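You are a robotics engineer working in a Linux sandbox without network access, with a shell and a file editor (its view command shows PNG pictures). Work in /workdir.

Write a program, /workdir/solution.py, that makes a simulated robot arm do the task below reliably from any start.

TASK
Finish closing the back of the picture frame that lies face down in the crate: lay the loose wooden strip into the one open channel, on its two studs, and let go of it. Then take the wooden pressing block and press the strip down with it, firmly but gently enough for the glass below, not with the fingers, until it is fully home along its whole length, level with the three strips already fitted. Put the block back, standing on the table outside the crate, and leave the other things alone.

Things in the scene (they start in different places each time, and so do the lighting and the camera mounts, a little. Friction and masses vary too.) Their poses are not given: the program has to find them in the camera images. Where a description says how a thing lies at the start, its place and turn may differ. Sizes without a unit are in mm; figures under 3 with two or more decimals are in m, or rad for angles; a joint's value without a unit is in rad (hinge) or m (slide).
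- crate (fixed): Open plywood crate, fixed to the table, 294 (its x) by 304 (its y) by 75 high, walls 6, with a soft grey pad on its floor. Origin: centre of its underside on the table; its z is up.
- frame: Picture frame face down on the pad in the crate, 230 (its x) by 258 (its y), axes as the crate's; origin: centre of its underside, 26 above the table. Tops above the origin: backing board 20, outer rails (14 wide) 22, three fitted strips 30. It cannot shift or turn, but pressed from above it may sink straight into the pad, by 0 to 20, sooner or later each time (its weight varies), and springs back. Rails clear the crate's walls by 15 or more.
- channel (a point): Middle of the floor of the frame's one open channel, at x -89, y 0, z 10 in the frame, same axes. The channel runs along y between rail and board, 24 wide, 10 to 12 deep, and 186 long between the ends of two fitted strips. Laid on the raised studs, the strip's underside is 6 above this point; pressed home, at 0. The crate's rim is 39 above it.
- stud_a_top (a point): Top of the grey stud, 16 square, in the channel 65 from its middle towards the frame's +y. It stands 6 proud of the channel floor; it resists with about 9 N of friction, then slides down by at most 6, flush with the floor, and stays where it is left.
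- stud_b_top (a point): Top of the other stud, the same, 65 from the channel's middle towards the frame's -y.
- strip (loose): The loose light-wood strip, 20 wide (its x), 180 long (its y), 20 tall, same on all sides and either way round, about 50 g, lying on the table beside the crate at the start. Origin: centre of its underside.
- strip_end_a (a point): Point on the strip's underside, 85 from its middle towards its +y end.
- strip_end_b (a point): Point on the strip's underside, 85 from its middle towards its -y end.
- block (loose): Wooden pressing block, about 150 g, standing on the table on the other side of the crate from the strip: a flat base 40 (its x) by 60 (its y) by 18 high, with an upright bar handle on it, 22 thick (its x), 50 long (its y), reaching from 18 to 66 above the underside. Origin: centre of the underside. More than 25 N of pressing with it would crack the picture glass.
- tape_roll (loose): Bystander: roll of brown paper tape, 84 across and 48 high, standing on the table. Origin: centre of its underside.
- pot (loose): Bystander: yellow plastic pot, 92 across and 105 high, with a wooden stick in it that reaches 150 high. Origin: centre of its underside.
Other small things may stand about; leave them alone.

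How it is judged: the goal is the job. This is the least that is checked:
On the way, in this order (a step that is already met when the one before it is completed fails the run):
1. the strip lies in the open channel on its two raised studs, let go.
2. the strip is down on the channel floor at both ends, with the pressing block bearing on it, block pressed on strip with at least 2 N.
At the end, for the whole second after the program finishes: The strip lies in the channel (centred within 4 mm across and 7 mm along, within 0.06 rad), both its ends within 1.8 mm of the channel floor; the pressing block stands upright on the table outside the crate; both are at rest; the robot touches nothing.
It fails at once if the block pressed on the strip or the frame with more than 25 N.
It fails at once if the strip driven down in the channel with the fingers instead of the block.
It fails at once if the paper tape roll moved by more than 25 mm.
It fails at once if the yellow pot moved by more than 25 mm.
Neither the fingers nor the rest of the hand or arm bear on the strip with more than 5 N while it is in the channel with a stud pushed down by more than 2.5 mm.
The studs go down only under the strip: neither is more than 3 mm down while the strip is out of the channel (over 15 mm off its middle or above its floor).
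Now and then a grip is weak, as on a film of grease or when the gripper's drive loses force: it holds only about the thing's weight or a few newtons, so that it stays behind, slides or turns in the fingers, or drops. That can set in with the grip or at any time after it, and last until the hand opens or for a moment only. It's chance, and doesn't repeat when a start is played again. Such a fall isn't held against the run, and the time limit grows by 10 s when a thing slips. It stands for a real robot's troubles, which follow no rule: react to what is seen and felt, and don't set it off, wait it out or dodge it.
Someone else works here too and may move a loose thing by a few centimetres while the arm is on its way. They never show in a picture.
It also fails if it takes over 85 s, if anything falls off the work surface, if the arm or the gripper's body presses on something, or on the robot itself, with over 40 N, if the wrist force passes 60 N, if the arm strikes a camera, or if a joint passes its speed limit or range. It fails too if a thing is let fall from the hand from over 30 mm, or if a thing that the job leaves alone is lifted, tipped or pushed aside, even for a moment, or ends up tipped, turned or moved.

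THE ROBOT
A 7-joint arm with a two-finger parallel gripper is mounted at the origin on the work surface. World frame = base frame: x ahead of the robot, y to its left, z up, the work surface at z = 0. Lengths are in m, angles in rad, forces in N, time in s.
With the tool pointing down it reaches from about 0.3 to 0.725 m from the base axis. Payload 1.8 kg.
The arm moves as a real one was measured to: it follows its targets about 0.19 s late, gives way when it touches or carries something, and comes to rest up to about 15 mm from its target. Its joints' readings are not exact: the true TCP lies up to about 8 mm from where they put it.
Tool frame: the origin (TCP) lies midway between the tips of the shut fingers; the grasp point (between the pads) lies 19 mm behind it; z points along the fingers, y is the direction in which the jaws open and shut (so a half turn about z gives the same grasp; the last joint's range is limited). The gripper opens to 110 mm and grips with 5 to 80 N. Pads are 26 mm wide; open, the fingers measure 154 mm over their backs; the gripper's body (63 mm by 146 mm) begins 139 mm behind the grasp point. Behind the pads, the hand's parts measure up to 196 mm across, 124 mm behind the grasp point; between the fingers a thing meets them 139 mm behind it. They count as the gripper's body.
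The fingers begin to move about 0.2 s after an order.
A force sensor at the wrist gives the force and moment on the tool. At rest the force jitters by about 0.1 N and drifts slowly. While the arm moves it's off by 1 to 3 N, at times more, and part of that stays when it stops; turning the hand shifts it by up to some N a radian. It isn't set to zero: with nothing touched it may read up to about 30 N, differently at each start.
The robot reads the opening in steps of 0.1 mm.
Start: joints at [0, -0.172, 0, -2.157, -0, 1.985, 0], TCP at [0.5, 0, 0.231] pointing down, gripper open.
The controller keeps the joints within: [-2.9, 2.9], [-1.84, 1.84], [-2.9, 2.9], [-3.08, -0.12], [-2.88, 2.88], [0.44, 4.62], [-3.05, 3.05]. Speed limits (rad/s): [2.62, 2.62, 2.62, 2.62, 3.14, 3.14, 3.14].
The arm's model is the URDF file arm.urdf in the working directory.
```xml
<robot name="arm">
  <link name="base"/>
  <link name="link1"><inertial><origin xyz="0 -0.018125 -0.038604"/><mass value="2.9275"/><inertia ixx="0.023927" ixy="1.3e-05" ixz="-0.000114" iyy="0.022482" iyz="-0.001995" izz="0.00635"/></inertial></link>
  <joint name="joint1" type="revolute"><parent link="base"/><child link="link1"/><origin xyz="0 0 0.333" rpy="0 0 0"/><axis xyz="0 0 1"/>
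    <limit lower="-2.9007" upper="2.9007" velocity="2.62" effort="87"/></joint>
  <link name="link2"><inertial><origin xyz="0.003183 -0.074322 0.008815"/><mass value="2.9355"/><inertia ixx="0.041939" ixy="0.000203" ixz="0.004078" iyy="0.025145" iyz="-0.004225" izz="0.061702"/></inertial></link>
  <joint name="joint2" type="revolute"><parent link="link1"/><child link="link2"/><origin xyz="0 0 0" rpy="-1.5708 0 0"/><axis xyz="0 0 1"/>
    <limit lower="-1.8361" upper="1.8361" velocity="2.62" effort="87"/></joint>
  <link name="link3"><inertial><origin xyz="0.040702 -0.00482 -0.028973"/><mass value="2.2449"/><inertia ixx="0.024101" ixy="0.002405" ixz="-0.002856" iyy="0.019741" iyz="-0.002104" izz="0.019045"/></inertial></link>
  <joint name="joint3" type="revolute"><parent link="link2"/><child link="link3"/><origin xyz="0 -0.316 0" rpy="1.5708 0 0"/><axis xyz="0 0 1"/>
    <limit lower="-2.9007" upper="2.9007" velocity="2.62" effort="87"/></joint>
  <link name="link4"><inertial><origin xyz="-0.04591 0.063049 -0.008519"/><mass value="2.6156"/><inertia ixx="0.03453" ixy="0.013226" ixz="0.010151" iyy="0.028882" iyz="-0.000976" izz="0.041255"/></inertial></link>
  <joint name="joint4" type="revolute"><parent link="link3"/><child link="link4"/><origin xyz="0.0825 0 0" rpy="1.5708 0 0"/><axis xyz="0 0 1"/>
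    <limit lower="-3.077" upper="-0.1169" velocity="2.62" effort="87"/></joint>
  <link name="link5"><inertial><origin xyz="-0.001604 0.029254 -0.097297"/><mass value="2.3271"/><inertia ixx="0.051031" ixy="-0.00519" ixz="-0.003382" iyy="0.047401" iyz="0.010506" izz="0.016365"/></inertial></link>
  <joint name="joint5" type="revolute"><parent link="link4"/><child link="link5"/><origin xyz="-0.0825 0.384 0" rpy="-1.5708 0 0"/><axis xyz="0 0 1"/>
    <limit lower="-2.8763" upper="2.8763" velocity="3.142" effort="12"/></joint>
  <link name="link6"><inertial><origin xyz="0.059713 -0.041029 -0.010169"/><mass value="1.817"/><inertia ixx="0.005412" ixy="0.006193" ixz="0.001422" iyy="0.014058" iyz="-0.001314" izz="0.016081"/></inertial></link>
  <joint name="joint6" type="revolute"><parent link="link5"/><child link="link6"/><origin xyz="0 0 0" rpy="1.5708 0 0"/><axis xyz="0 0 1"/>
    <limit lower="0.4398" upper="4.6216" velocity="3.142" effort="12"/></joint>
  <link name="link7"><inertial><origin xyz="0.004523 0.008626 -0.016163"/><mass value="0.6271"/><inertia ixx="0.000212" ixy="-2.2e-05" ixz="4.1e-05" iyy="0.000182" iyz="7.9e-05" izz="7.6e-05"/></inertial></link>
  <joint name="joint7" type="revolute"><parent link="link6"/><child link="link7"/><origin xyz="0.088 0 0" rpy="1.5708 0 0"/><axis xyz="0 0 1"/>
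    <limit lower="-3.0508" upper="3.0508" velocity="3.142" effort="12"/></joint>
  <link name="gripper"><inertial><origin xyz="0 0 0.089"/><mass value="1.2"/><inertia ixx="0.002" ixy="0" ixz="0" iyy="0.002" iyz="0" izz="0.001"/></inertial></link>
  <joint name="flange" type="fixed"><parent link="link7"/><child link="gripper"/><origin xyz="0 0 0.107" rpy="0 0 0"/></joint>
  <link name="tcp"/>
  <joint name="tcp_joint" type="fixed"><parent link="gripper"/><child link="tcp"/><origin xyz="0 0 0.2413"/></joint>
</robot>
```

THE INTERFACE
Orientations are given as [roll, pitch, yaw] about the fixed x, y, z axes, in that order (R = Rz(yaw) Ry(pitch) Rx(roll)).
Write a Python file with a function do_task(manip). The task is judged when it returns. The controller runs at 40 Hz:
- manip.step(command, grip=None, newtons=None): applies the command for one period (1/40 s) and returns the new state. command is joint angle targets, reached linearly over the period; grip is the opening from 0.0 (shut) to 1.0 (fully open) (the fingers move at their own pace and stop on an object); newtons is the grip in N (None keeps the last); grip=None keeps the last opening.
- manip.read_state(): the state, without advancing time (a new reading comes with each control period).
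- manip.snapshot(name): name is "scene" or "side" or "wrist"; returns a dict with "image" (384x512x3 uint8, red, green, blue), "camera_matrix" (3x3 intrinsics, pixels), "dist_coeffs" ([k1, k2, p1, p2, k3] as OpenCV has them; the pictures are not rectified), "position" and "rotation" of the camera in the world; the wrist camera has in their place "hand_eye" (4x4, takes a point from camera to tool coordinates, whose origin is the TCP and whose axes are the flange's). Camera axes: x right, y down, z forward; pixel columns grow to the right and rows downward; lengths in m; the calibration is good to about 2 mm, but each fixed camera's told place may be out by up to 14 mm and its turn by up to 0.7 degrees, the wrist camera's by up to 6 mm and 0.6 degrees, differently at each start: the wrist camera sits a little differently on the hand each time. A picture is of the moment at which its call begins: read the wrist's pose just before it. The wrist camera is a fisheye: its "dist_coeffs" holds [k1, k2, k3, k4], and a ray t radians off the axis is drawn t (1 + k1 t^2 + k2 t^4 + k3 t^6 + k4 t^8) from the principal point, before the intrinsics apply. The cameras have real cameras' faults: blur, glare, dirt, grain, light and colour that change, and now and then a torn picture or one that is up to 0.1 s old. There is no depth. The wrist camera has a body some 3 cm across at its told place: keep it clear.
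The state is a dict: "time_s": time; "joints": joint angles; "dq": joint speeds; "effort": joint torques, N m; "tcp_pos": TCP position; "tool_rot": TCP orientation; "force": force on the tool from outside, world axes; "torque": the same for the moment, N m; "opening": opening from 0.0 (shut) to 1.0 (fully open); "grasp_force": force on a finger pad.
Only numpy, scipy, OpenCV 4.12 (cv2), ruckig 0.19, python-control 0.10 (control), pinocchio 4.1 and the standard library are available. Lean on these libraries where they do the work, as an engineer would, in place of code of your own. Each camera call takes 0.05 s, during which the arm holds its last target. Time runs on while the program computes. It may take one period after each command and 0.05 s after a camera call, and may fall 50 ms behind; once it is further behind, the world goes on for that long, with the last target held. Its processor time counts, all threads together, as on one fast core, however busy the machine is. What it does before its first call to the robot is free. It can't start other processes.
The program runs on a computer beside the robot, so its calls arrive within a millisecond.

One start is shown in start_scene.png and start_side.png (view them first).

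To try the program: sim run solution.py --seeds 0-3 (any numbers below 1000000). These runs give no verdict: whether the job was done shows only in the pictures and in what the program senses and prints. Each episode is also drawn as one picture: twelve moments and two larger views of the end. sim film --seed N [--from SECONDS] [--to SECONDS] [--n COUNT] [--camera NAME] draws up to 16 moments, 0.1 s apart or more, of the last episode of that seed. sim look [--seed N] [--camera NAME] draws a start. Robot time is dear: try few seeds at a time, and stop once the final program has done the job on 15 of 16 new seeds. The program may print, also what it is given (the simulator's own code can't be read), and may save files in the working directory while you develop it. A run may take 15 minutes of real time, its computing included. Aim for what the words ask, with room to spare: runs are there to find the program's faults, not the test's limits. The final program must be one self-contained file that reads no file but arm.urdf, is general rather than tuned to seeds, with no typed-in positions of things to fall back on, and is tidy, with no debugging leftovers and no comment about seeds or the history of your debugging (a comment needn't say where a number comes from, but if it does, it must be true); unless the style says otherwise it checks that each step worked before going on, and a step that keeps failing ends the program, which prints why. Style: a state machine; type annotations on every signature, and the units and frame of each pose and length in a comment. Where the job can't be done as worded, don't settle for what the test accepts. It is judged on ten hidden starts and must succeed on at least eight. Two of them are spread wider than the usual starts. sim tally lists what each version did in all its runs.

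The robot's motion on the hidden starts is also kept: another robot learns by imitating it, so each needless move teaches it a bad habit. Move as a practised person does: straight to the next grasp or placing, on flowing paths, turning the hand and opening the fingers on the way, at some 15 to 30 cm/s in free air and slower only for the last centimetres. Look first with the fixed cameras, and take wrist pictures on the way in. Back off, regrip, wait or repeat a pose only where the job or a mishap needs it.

View /workdir/start_scene.png

View /workdir/start_side.png

```bash
cd /workdir; ls -la; sim --help; sim run --help; sim look --help; sim film --help; nproc; python3 -V; python3 -c "import matplotlib; print('mpl')"
```

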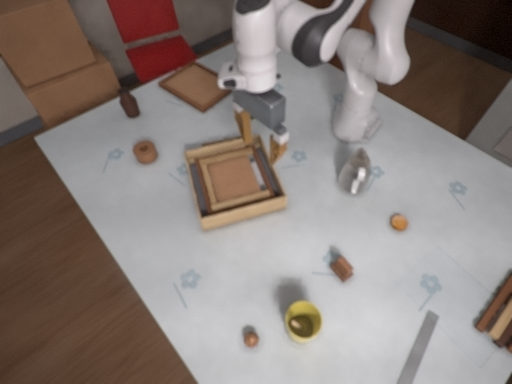

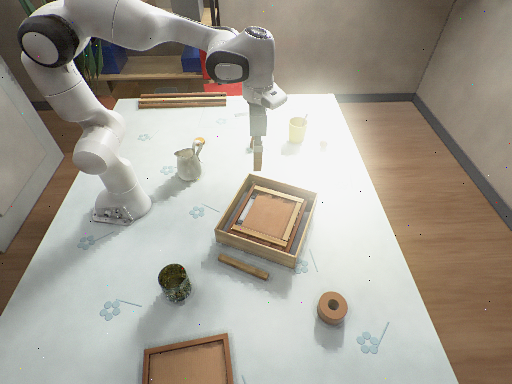

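```text
total 544
drwxr-xr-x  3 agent agent   4096 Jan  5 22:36 .
drwxr-xr-x 23 root  root    4096 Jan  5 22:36 ..
-rw-r--r--  1 agent agent   3548 Jan  1  1970 arm.urdf
drwxr-xr-x  2 agent agent   4096 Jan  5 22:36 pics
-rw-r--r--  1 agent agent 228215 Jan  1  1970 start_scene.png
-rw-r--r--  1 agent agent 309849 Jan  1  1970 start_side.png
usage: sim [-h] {run,look,film,tally} ...

positional arguments:
  {run,look,film,tally}

options:
  -h, --help            show this help message and exit
usage: sim run [-h] [--seeds SEEDS] [--film] program

positional arguments:
  program

options:
  -h, --help     show this help message and exit
  --seeds SEEDS
  --film
usage: sim look [-h] [--seed SEED] [--camera CAMERA]

options:
  -h, --help       show this help message and exit
  --seed SEED
  --camera CAMERA
usage: sim film [-h] [--seed SEED] [--from START] [--to STOP] [--n N]
                [--camera CAMERA]

options:
  -h, --help       show this help message and exit
  --seed SEED
  --from START
  --to STOP
  --n N
  --camera CAMERA
4
Python 3.13.15
mpl
```

```bash
cd /workdir; for s in 0 1 2 3 4 5; do sim look --seed $s; done; sim look --seed 1 --camera wrist; ls -la pics; sim tally
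```

```text
picture: /workdir/pics/look_1.png
picture: /workdir/pics/look_2.png
picture: /workdir/pics/look_3.png
picture: /workdir/pics/look_4.png
picture: /workdir/pics/look_5.png
picture: /workdir/pics/look_6.png
picture: /workdir/pics/look_7.png
total 1920
drwxr-xr-x 2 agent agent   4096 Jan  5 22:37 .
drwxr-xr-x 4 agent agent   4096 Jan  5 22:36 ..
-rw-r--r-- 1 agent agent 328953 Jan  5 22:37 look_1.png
-rw-r--r-- 1 agent agent 223238 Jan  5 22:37 look_2.png
-rw-r--r-- 1 agent agent 227055 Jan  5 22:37 look_3.png
-rw-r--r-- 1 agent agent 233835 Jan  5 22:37 look_4.png
-rw-r--r-- 1 agent agent 227602 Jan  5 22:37 look_5.png
-rw-r--r-- 1 agent agent 309034 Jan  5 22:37 look_6.png
-rw-r--r-- 1 agent agent 390040 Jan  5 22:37 look_7.png
no runs yet
```

```bash
cd /workdir; mkdir -p data dev; cat > dev/collect.py <<'E'
import pickle, time, os
def do_task(manip):
    out={'state':manip.read_state(),'shots':[]}
    for k in range(3):
        for n in ('scene','side','wrist'):
            out['shots'].append((n,manip.read_state(),manip.snapshot(n)))
    i=len([f for f in os.listdir('/workdir/data') if f.startswith('start')])
    import hashlib
    h=hashlib.md5(repr(out['shots'][0][2]['position']).encode()).hexdigest()[:6]
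    pickle.dump(out,open(f'/workdir/data/start_{h}.pkl','wb'))
    print('saved',h)
    if 1:
        print(out['state'])
        for n,s,p in out['shots'][:3]: print(n,{k:v for k,v in p.items() if k!='image'})
E
time sim run dev/collect.py --seeds 0-1
```

View /workdir/pics/look_7.png

```text
seed 0: ran (1.75 s)
  peaks (forces smoothed over 0.04 s; joint_speed as a share of its limit): {'wrist_N': 0.03, 'joint_speed': 0.0}
  printed:
    saved 06a796
    {'time_s': 0.0, 'joints': array([-5.12375723e-06, -1.71374652e-01,  1.02612965e-05, -2.15642014e+00,
            9.35265209e-09,  1.98537398e+00,  9.99533810e-06]), 'dq': array([-7.72018589e-04, -6.73970274e-04, -1.10826898e-03, -4.52831437e-04,
            1.27098492e-05,  1.46524137e-03,  2.36571555e-04]), 'effort': array([ -0.06908907, -26.99048044,  -0.11820673,  25.07365998,
             0.75425354,   2.61429322,   0.05997849]), 'tcp_pos': array([5.00243479e-01, 2.31921144e-06, 2.31130240e-01]), 'tool_rot': array([ 3.14159092e+00, -3.28493124e-04, -5.01130679e-06]), 'force': array([ 2.92182953,  5.35925624, -8.96039157]), 'torque': array([ 0.09051003, -0.08111115, -0.02078403]), 'grasp_force': 0.0, 'opening': 1.0004343891402716}
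    scene {'camera_matrix': array([[310.208,   0.   , 262.172],
           [  0.   , 309.776, 195.292],
           [  0.   ,   0.   ,   1.   ]]), 'dist_coeffs': array([0., 0., 0., 0., 0.]), 'position': array([0.90189189, 0.46300557, 0.94849991]), 'rotation': array([-2.55187659, -0.01337587,  2.42252903])}
    side {'camera_matrix': array([[293.384,   0.   , 256.524],
           [  0.   , 293.432, 185.292],
           [  0.   ,   0.   ,   1.   ]]), 'dist_coeffs': array([-3.283e-02,  3.659e-02, -2.300e-04,  3.000e-05, -1.260e-02]), 'position': array([ 0.4827609 , -0.77331665,  0.88036666]), 'rotation': array([-2.38522426e+00,  1.30907608e-04, -4.18088246e-02])}
    wrist {'camera_matrix': array([[173.67466667,   0.        , 255.75066667],
           [  0.        , 154.57066667, 195.628     ],
           [  0.        ,   0.        ,   1.        ]]), 'dist_coeffs': array([-0.01477, -0.03108,  0.00975, -0.00104]), 'hand_eye': array([[-1.65754314e-03, -9.74537430e-01, -2.24218754e-01,
             7.49942389e-02],
           [ 9.99998421e-01, -1.75917345e-03,  2.53501759e-04,
            -1.44317733e-02],
           [-6.41486631e-04, -2.24217979e-01,  9.74538807e-01,
            -2.21637733e-01],
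           [ 0.00000000e+00,  0.00000000e+00,  0.00000000e+00,
             1.00000000e+00]])}
seed 1: ran (1.75 s)
  peaks (forces smoothed over 0.04 s; joint_speed as a share of its limit): {'wrist_N': 0.03, 'joint_speed': 0.0}
  printed:
    saved 55f046
    {'time_s': 0.0, 'joints': array([ 1.23357742e-06, -1.71368826e-01,  1.39542845e-06, -2.15642647e+00,
            1.80522156e-06,  1.98539080e+00, -2.57039810e-06]), 'dq': array([-0.000649  , -0.00036154,  0.00049676,  0.00027495,  0.00011831,
            0.00082667,  0.00047759]), 'effort': array([ -0.05931676, -26.91776519,  -0.08324985,  25.16021937,
             0.81902738,   2.64222098,   0.05883996]), 'tcp_pos': array([5.00246038e-01, 1.79218089e-06, 2.31125815e-01]), 'tool_rot': array([-3.14159124e+00, -3.33154392e-04,  4.45186632e-06]), 'force': array([ 0.72721743, -5.29201644, -2.31549246]), 'torque': array([-0.01458796,  0.02518923, -0.07844494]), 'grasp_force': 0.0, 'opening': 1.0004343891402716}
    scene {'camera_matrix': array([[310.208,   0.   , 262.172],
           [  0.   , 309.776, 195.292],
           [  0.   ,   0.   ,   1.   ]]), 'dist_coeffs': array([0., 0., 0., 0., 0.]), 'position': array([0.90814623, 0.44392858, 0.90246365]), 'rotation': array([-2.55467893, -0.00624672,  2.38797653])}
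    side {'camera_matrix': array([[293.384,   0.   , 256.524],
           [  0.   , 293.432, 185.292],
           [  0.   ,   0.   ,   1.   ]]), 'dist_coeffs': array([-3.283e-02,  3.659e-02, -2.300e-04,  3.000e-05, -1.260e-02]), 'position': array([ 0.48255079, -0.75981934,  0.89574641]), 'rotation': array([-2.40096213,  0.02225261, -0.07066868])}
    wrist {'camera_matrix': array([[173.67466667,   0.        , 255.75066667],
           [  0.        , 154.57066667, 195.628     ],
           [  0.        ,   0.        ,   1.        ]]), 'dist_coeffs': array([-0.01477, -0.03108,  0.00975, -0.00104]), 'hand_eye': array([[-1.65754314e-03, -9.74537430e-01, -2.24218754e-01,
             7.49939751e-02],
           [ 9.99998421e-01, -1.75917345e-03,  2.53501759e-04,
            -1.44298135e-02],
           [-6.41486631e-04, -2.24217979e-01,  9.74538807e-01,
            -2.21640290e-01],
           [ 0.00000000e+00,  0.00000000e+00,  0.00000000e+00,
             1.00000000e+00]])}
2 run

real	0m3.081s
user	0m0.012s
sys	0m0.008s
```

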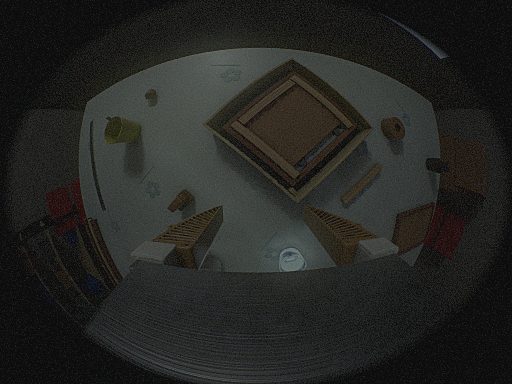

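```bash
cd /workdir; ls data; sed -i 's/    if 1:/    if 0:/; s/range(3)/range(2)/' dev/collect.py; sim run dev/collect.py --seeds 2-23 > dev/c.log; python3 - <<'E'
import re,os
t=open('/workdir/dev/c.log').read()
m=re.findall(r'seed (\d+):.*?saved (\w+)',t,re.S)+[('0','06a796'),('1','55f046')]
for s,h in m: os.rename(f'/workdir/data/start_{h}.pkl',f'/workdir/data/s{s}.pkl')
import pickle,cv2,numpy as np
for g in range(6):
    rows=[]
    for s in range(4*g,4*g+4):
        d=pickle.load(open(f'/workdir/data/s{s}.pkl','rb'))
        rows.append(np.hstack([p['image'] for n,st,p in d['shots'][:3]]))
    cv2.imwrite(f'/workdir/pics/g{g}.png',np.vstack(rows)[...,::-1])
E
```

View /workdir/pics/g0.png

View /workdir/pics/g1.png

View /workdir/pics/g2.png

```text
start_06a796.pkl
start_55f046.pkl
```

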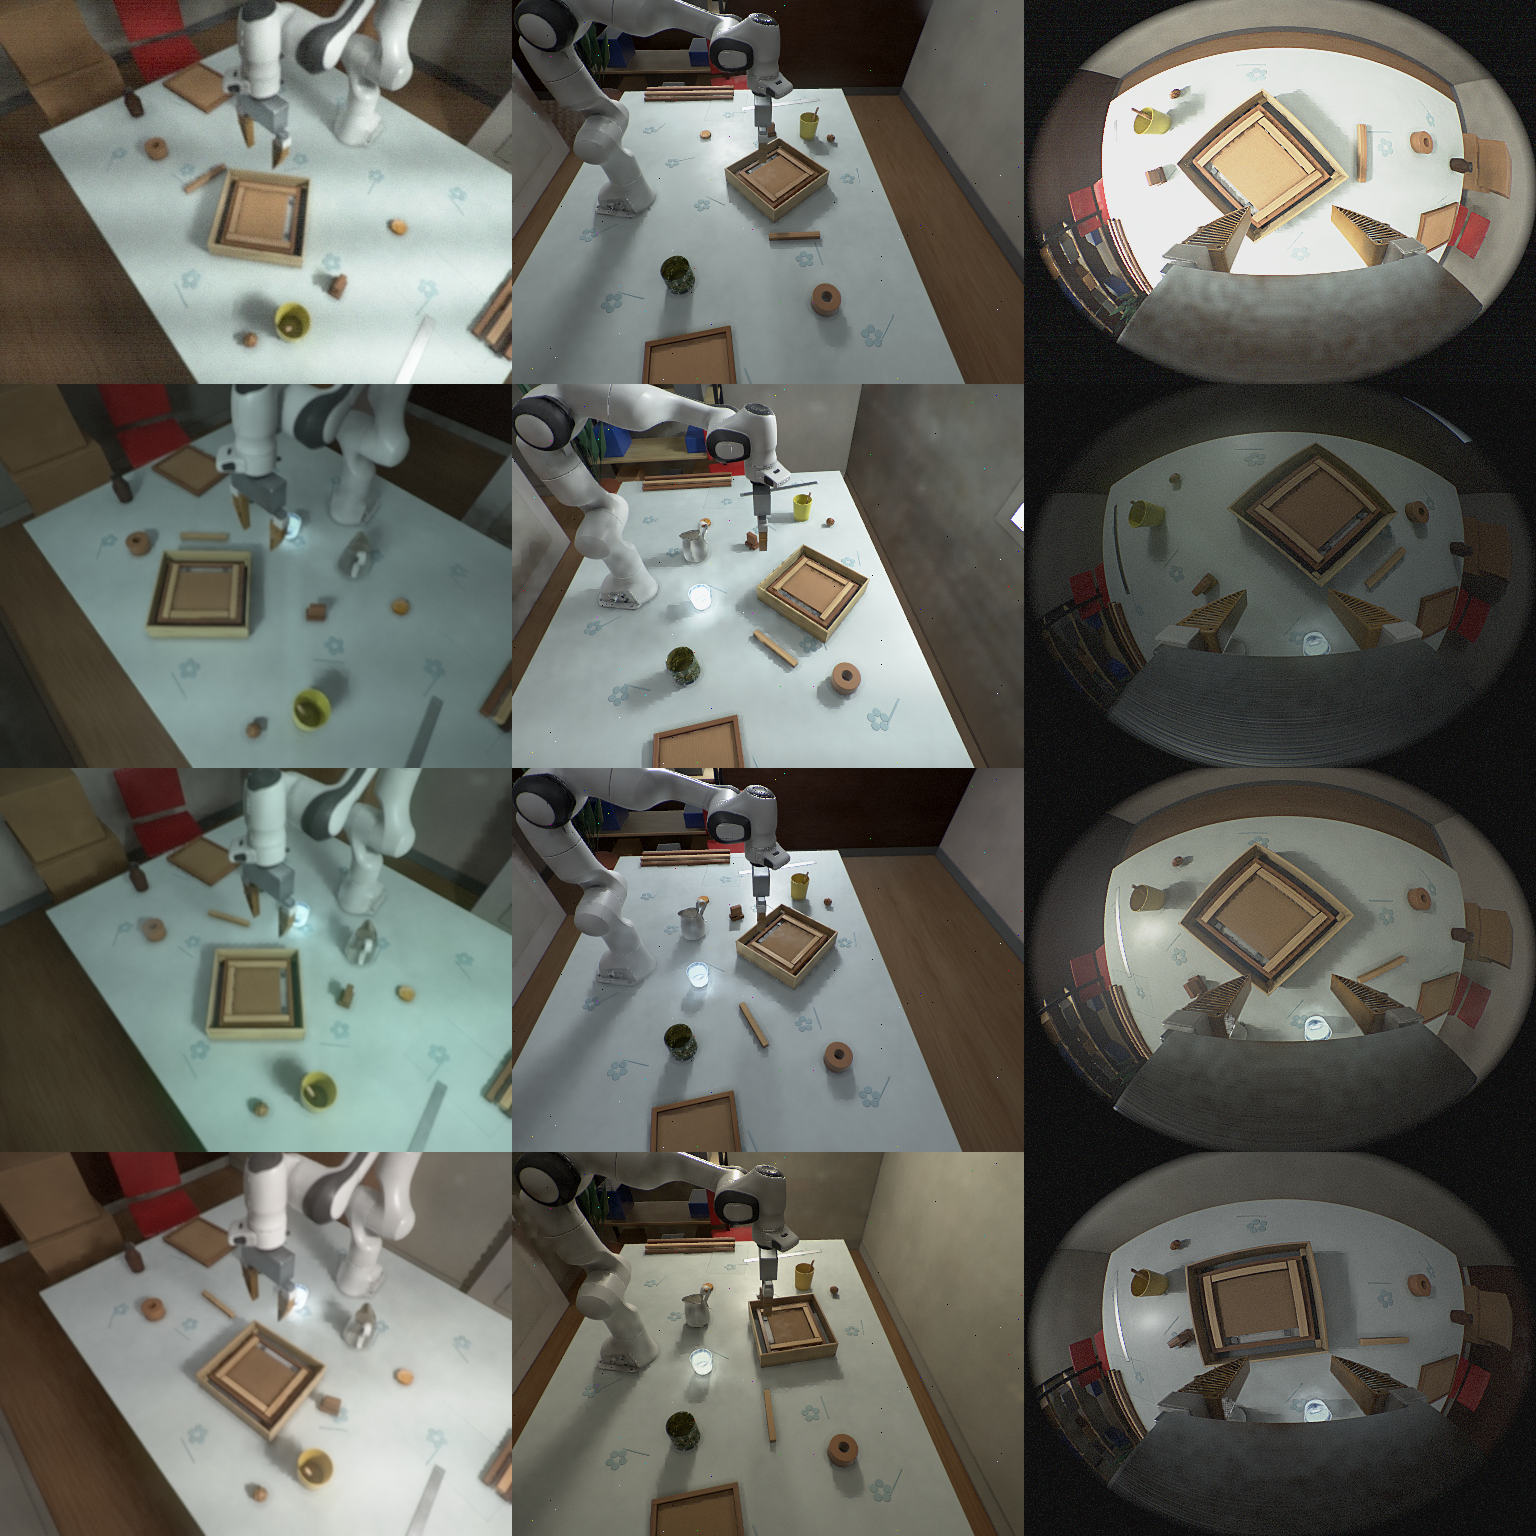

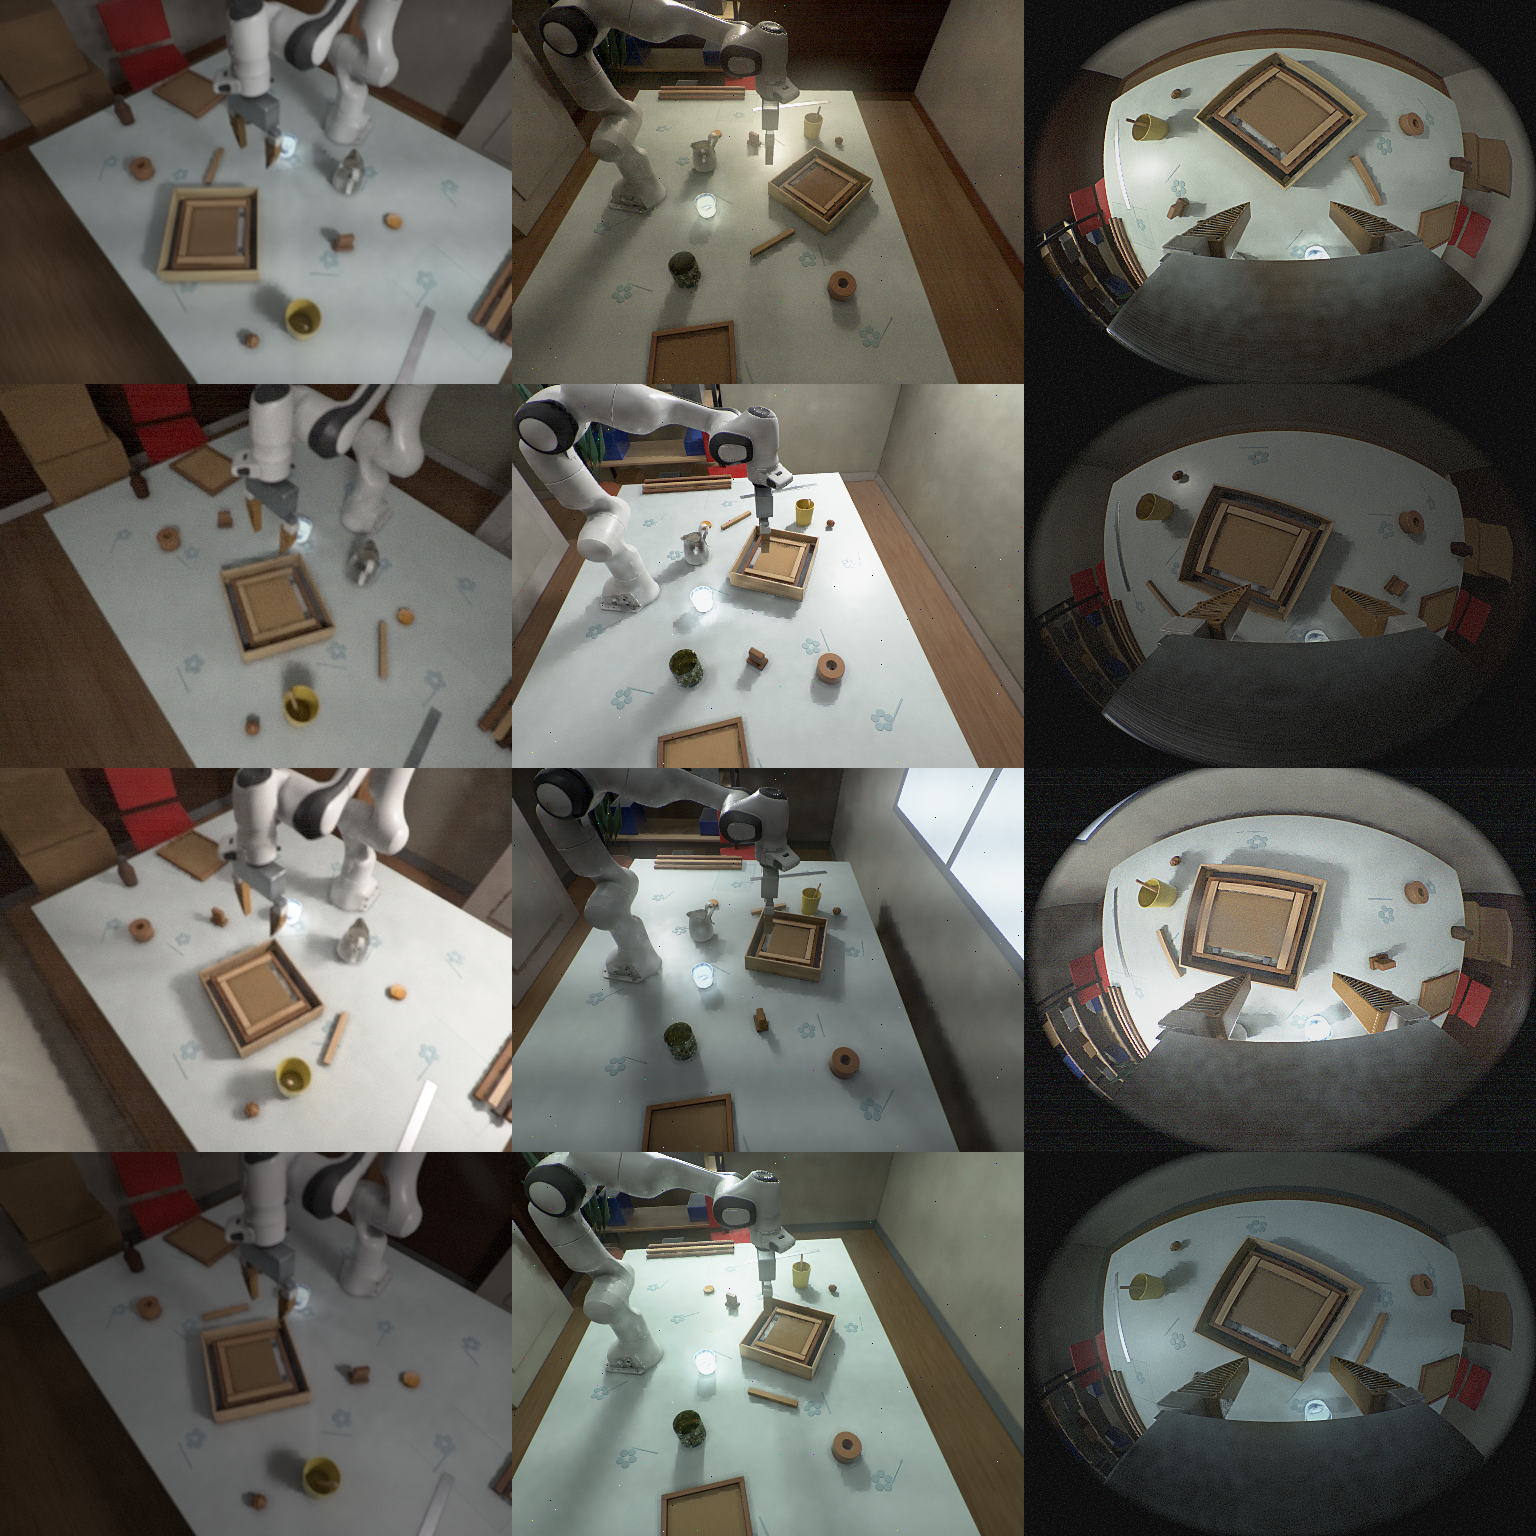

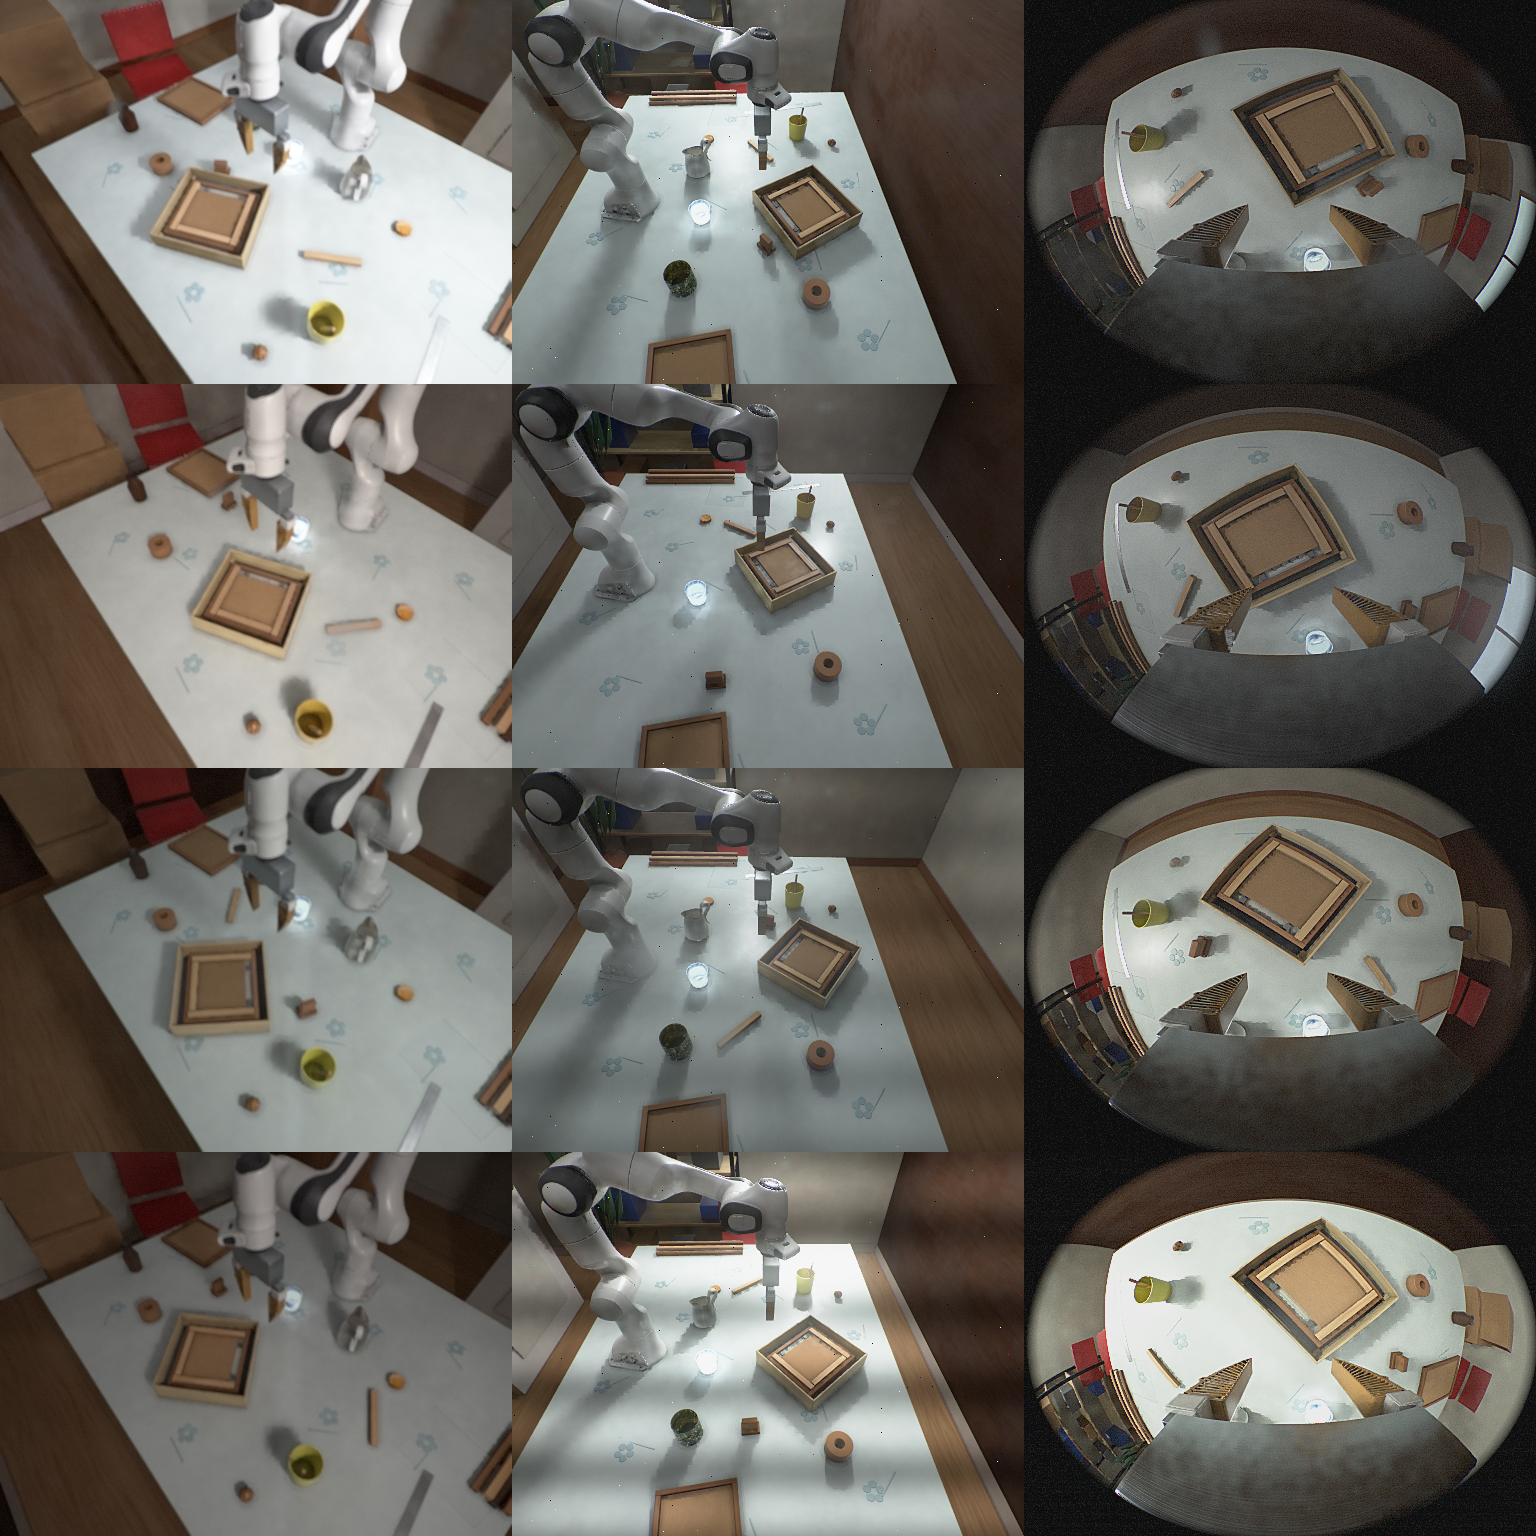

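```bash
cd /workdir; cat > dev/common.py <<'E'
import pickle,cv2,numpy as np
from scipy.spatial.transform import Rotation as Ro
def load(s): return pickle.load(open(f'/workdir/data/s{s}.pkl','rb'))
def T(p,rpy):
    M=np.eye(4);M[:3,:3]=Ro.from_euler('xyz',rpy).as_matrix();M[:3,3]=p;return M
def campose(st,p):
    return T(st['tcp_pos'],st['tool_rot'])@p['hand_eye'] if 'hand_eye' in p else T(p['position'],p['rotation'])
def proj(st,p,X):
    C=campose(st,p);Y=(X-C[:3,3])@C[:3,:3];K=p['camera_matrix'];d=p['dist_coeffs']
    if len(d)==4:
        r=np.hypot(Y[...,0],Y[...,1])+1e-12;t=np.arctan2(r,Y[...,2]);t2=t*t
        s=t*(1+t2*(d[0]+t2*(d[1]+t2*(d[2]+t2*d[3]))))/r;x=Y[...,0]*s;y=Y[...,1]*s
    else:
        x=Y[...,0]/Y[...,2];y=Y[...,1]/Y[...,2];r2=x*x+y*y;s=1+r2*(d[0]+r2*(d[1]+r2*d[4]));x=x*s;y=y*s
    return np.stack([K[0,0]*x+K[0,2],K[1,1]*y+K[1,2]],-1)
def top(st,p,z,res=.003):
    xs=np.arange(.95,.1,-res);ys=np.arange(.7,-.7,-res)
    X=np.stack(np.meshgrid(xs,ys,[z],indexing='ij'),-1)[:,:,0]
    uv=proj(st,p,X).astype('f');return cv2.remap(p['image'],uv,None,cv2.INTER_LINEAR)
E
cd dev; python3 - <<'E'
from common import *
rows=[]
for s in range(12,17):
    d=load(s);rows.append(np.hstack([top(st,p,.02) for n,st,p in d['shots'][:3]]))
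cv2.imwrite('../pics/a.png',np.vstack(rows)[...,::-1])
ims=[cv2.resize(load(s)['shots'][2][2]['image'][50:280,130:380],None,fx=3,fy=3,interpolation=cv2.INTER_CUBIC) for s in (0,3,6,11)]
cv2.imwrite('../pics/b.png',np.vstack([np.hstack(ims[:2]),np.hstack(ims[2:])])[...,::-1])
rows=[np.hstack([load(s)['shots'][1][2]['image'] for s in range(k,k+3)]) for k in range(12,24,3)]
cv2.imwrite('../pics/c.png',np.vstack(rows)[...,::-1])
E
```

View /workdir/pics/a.png

View /workdir/pics/b.png

View /workdir/pics/c.png

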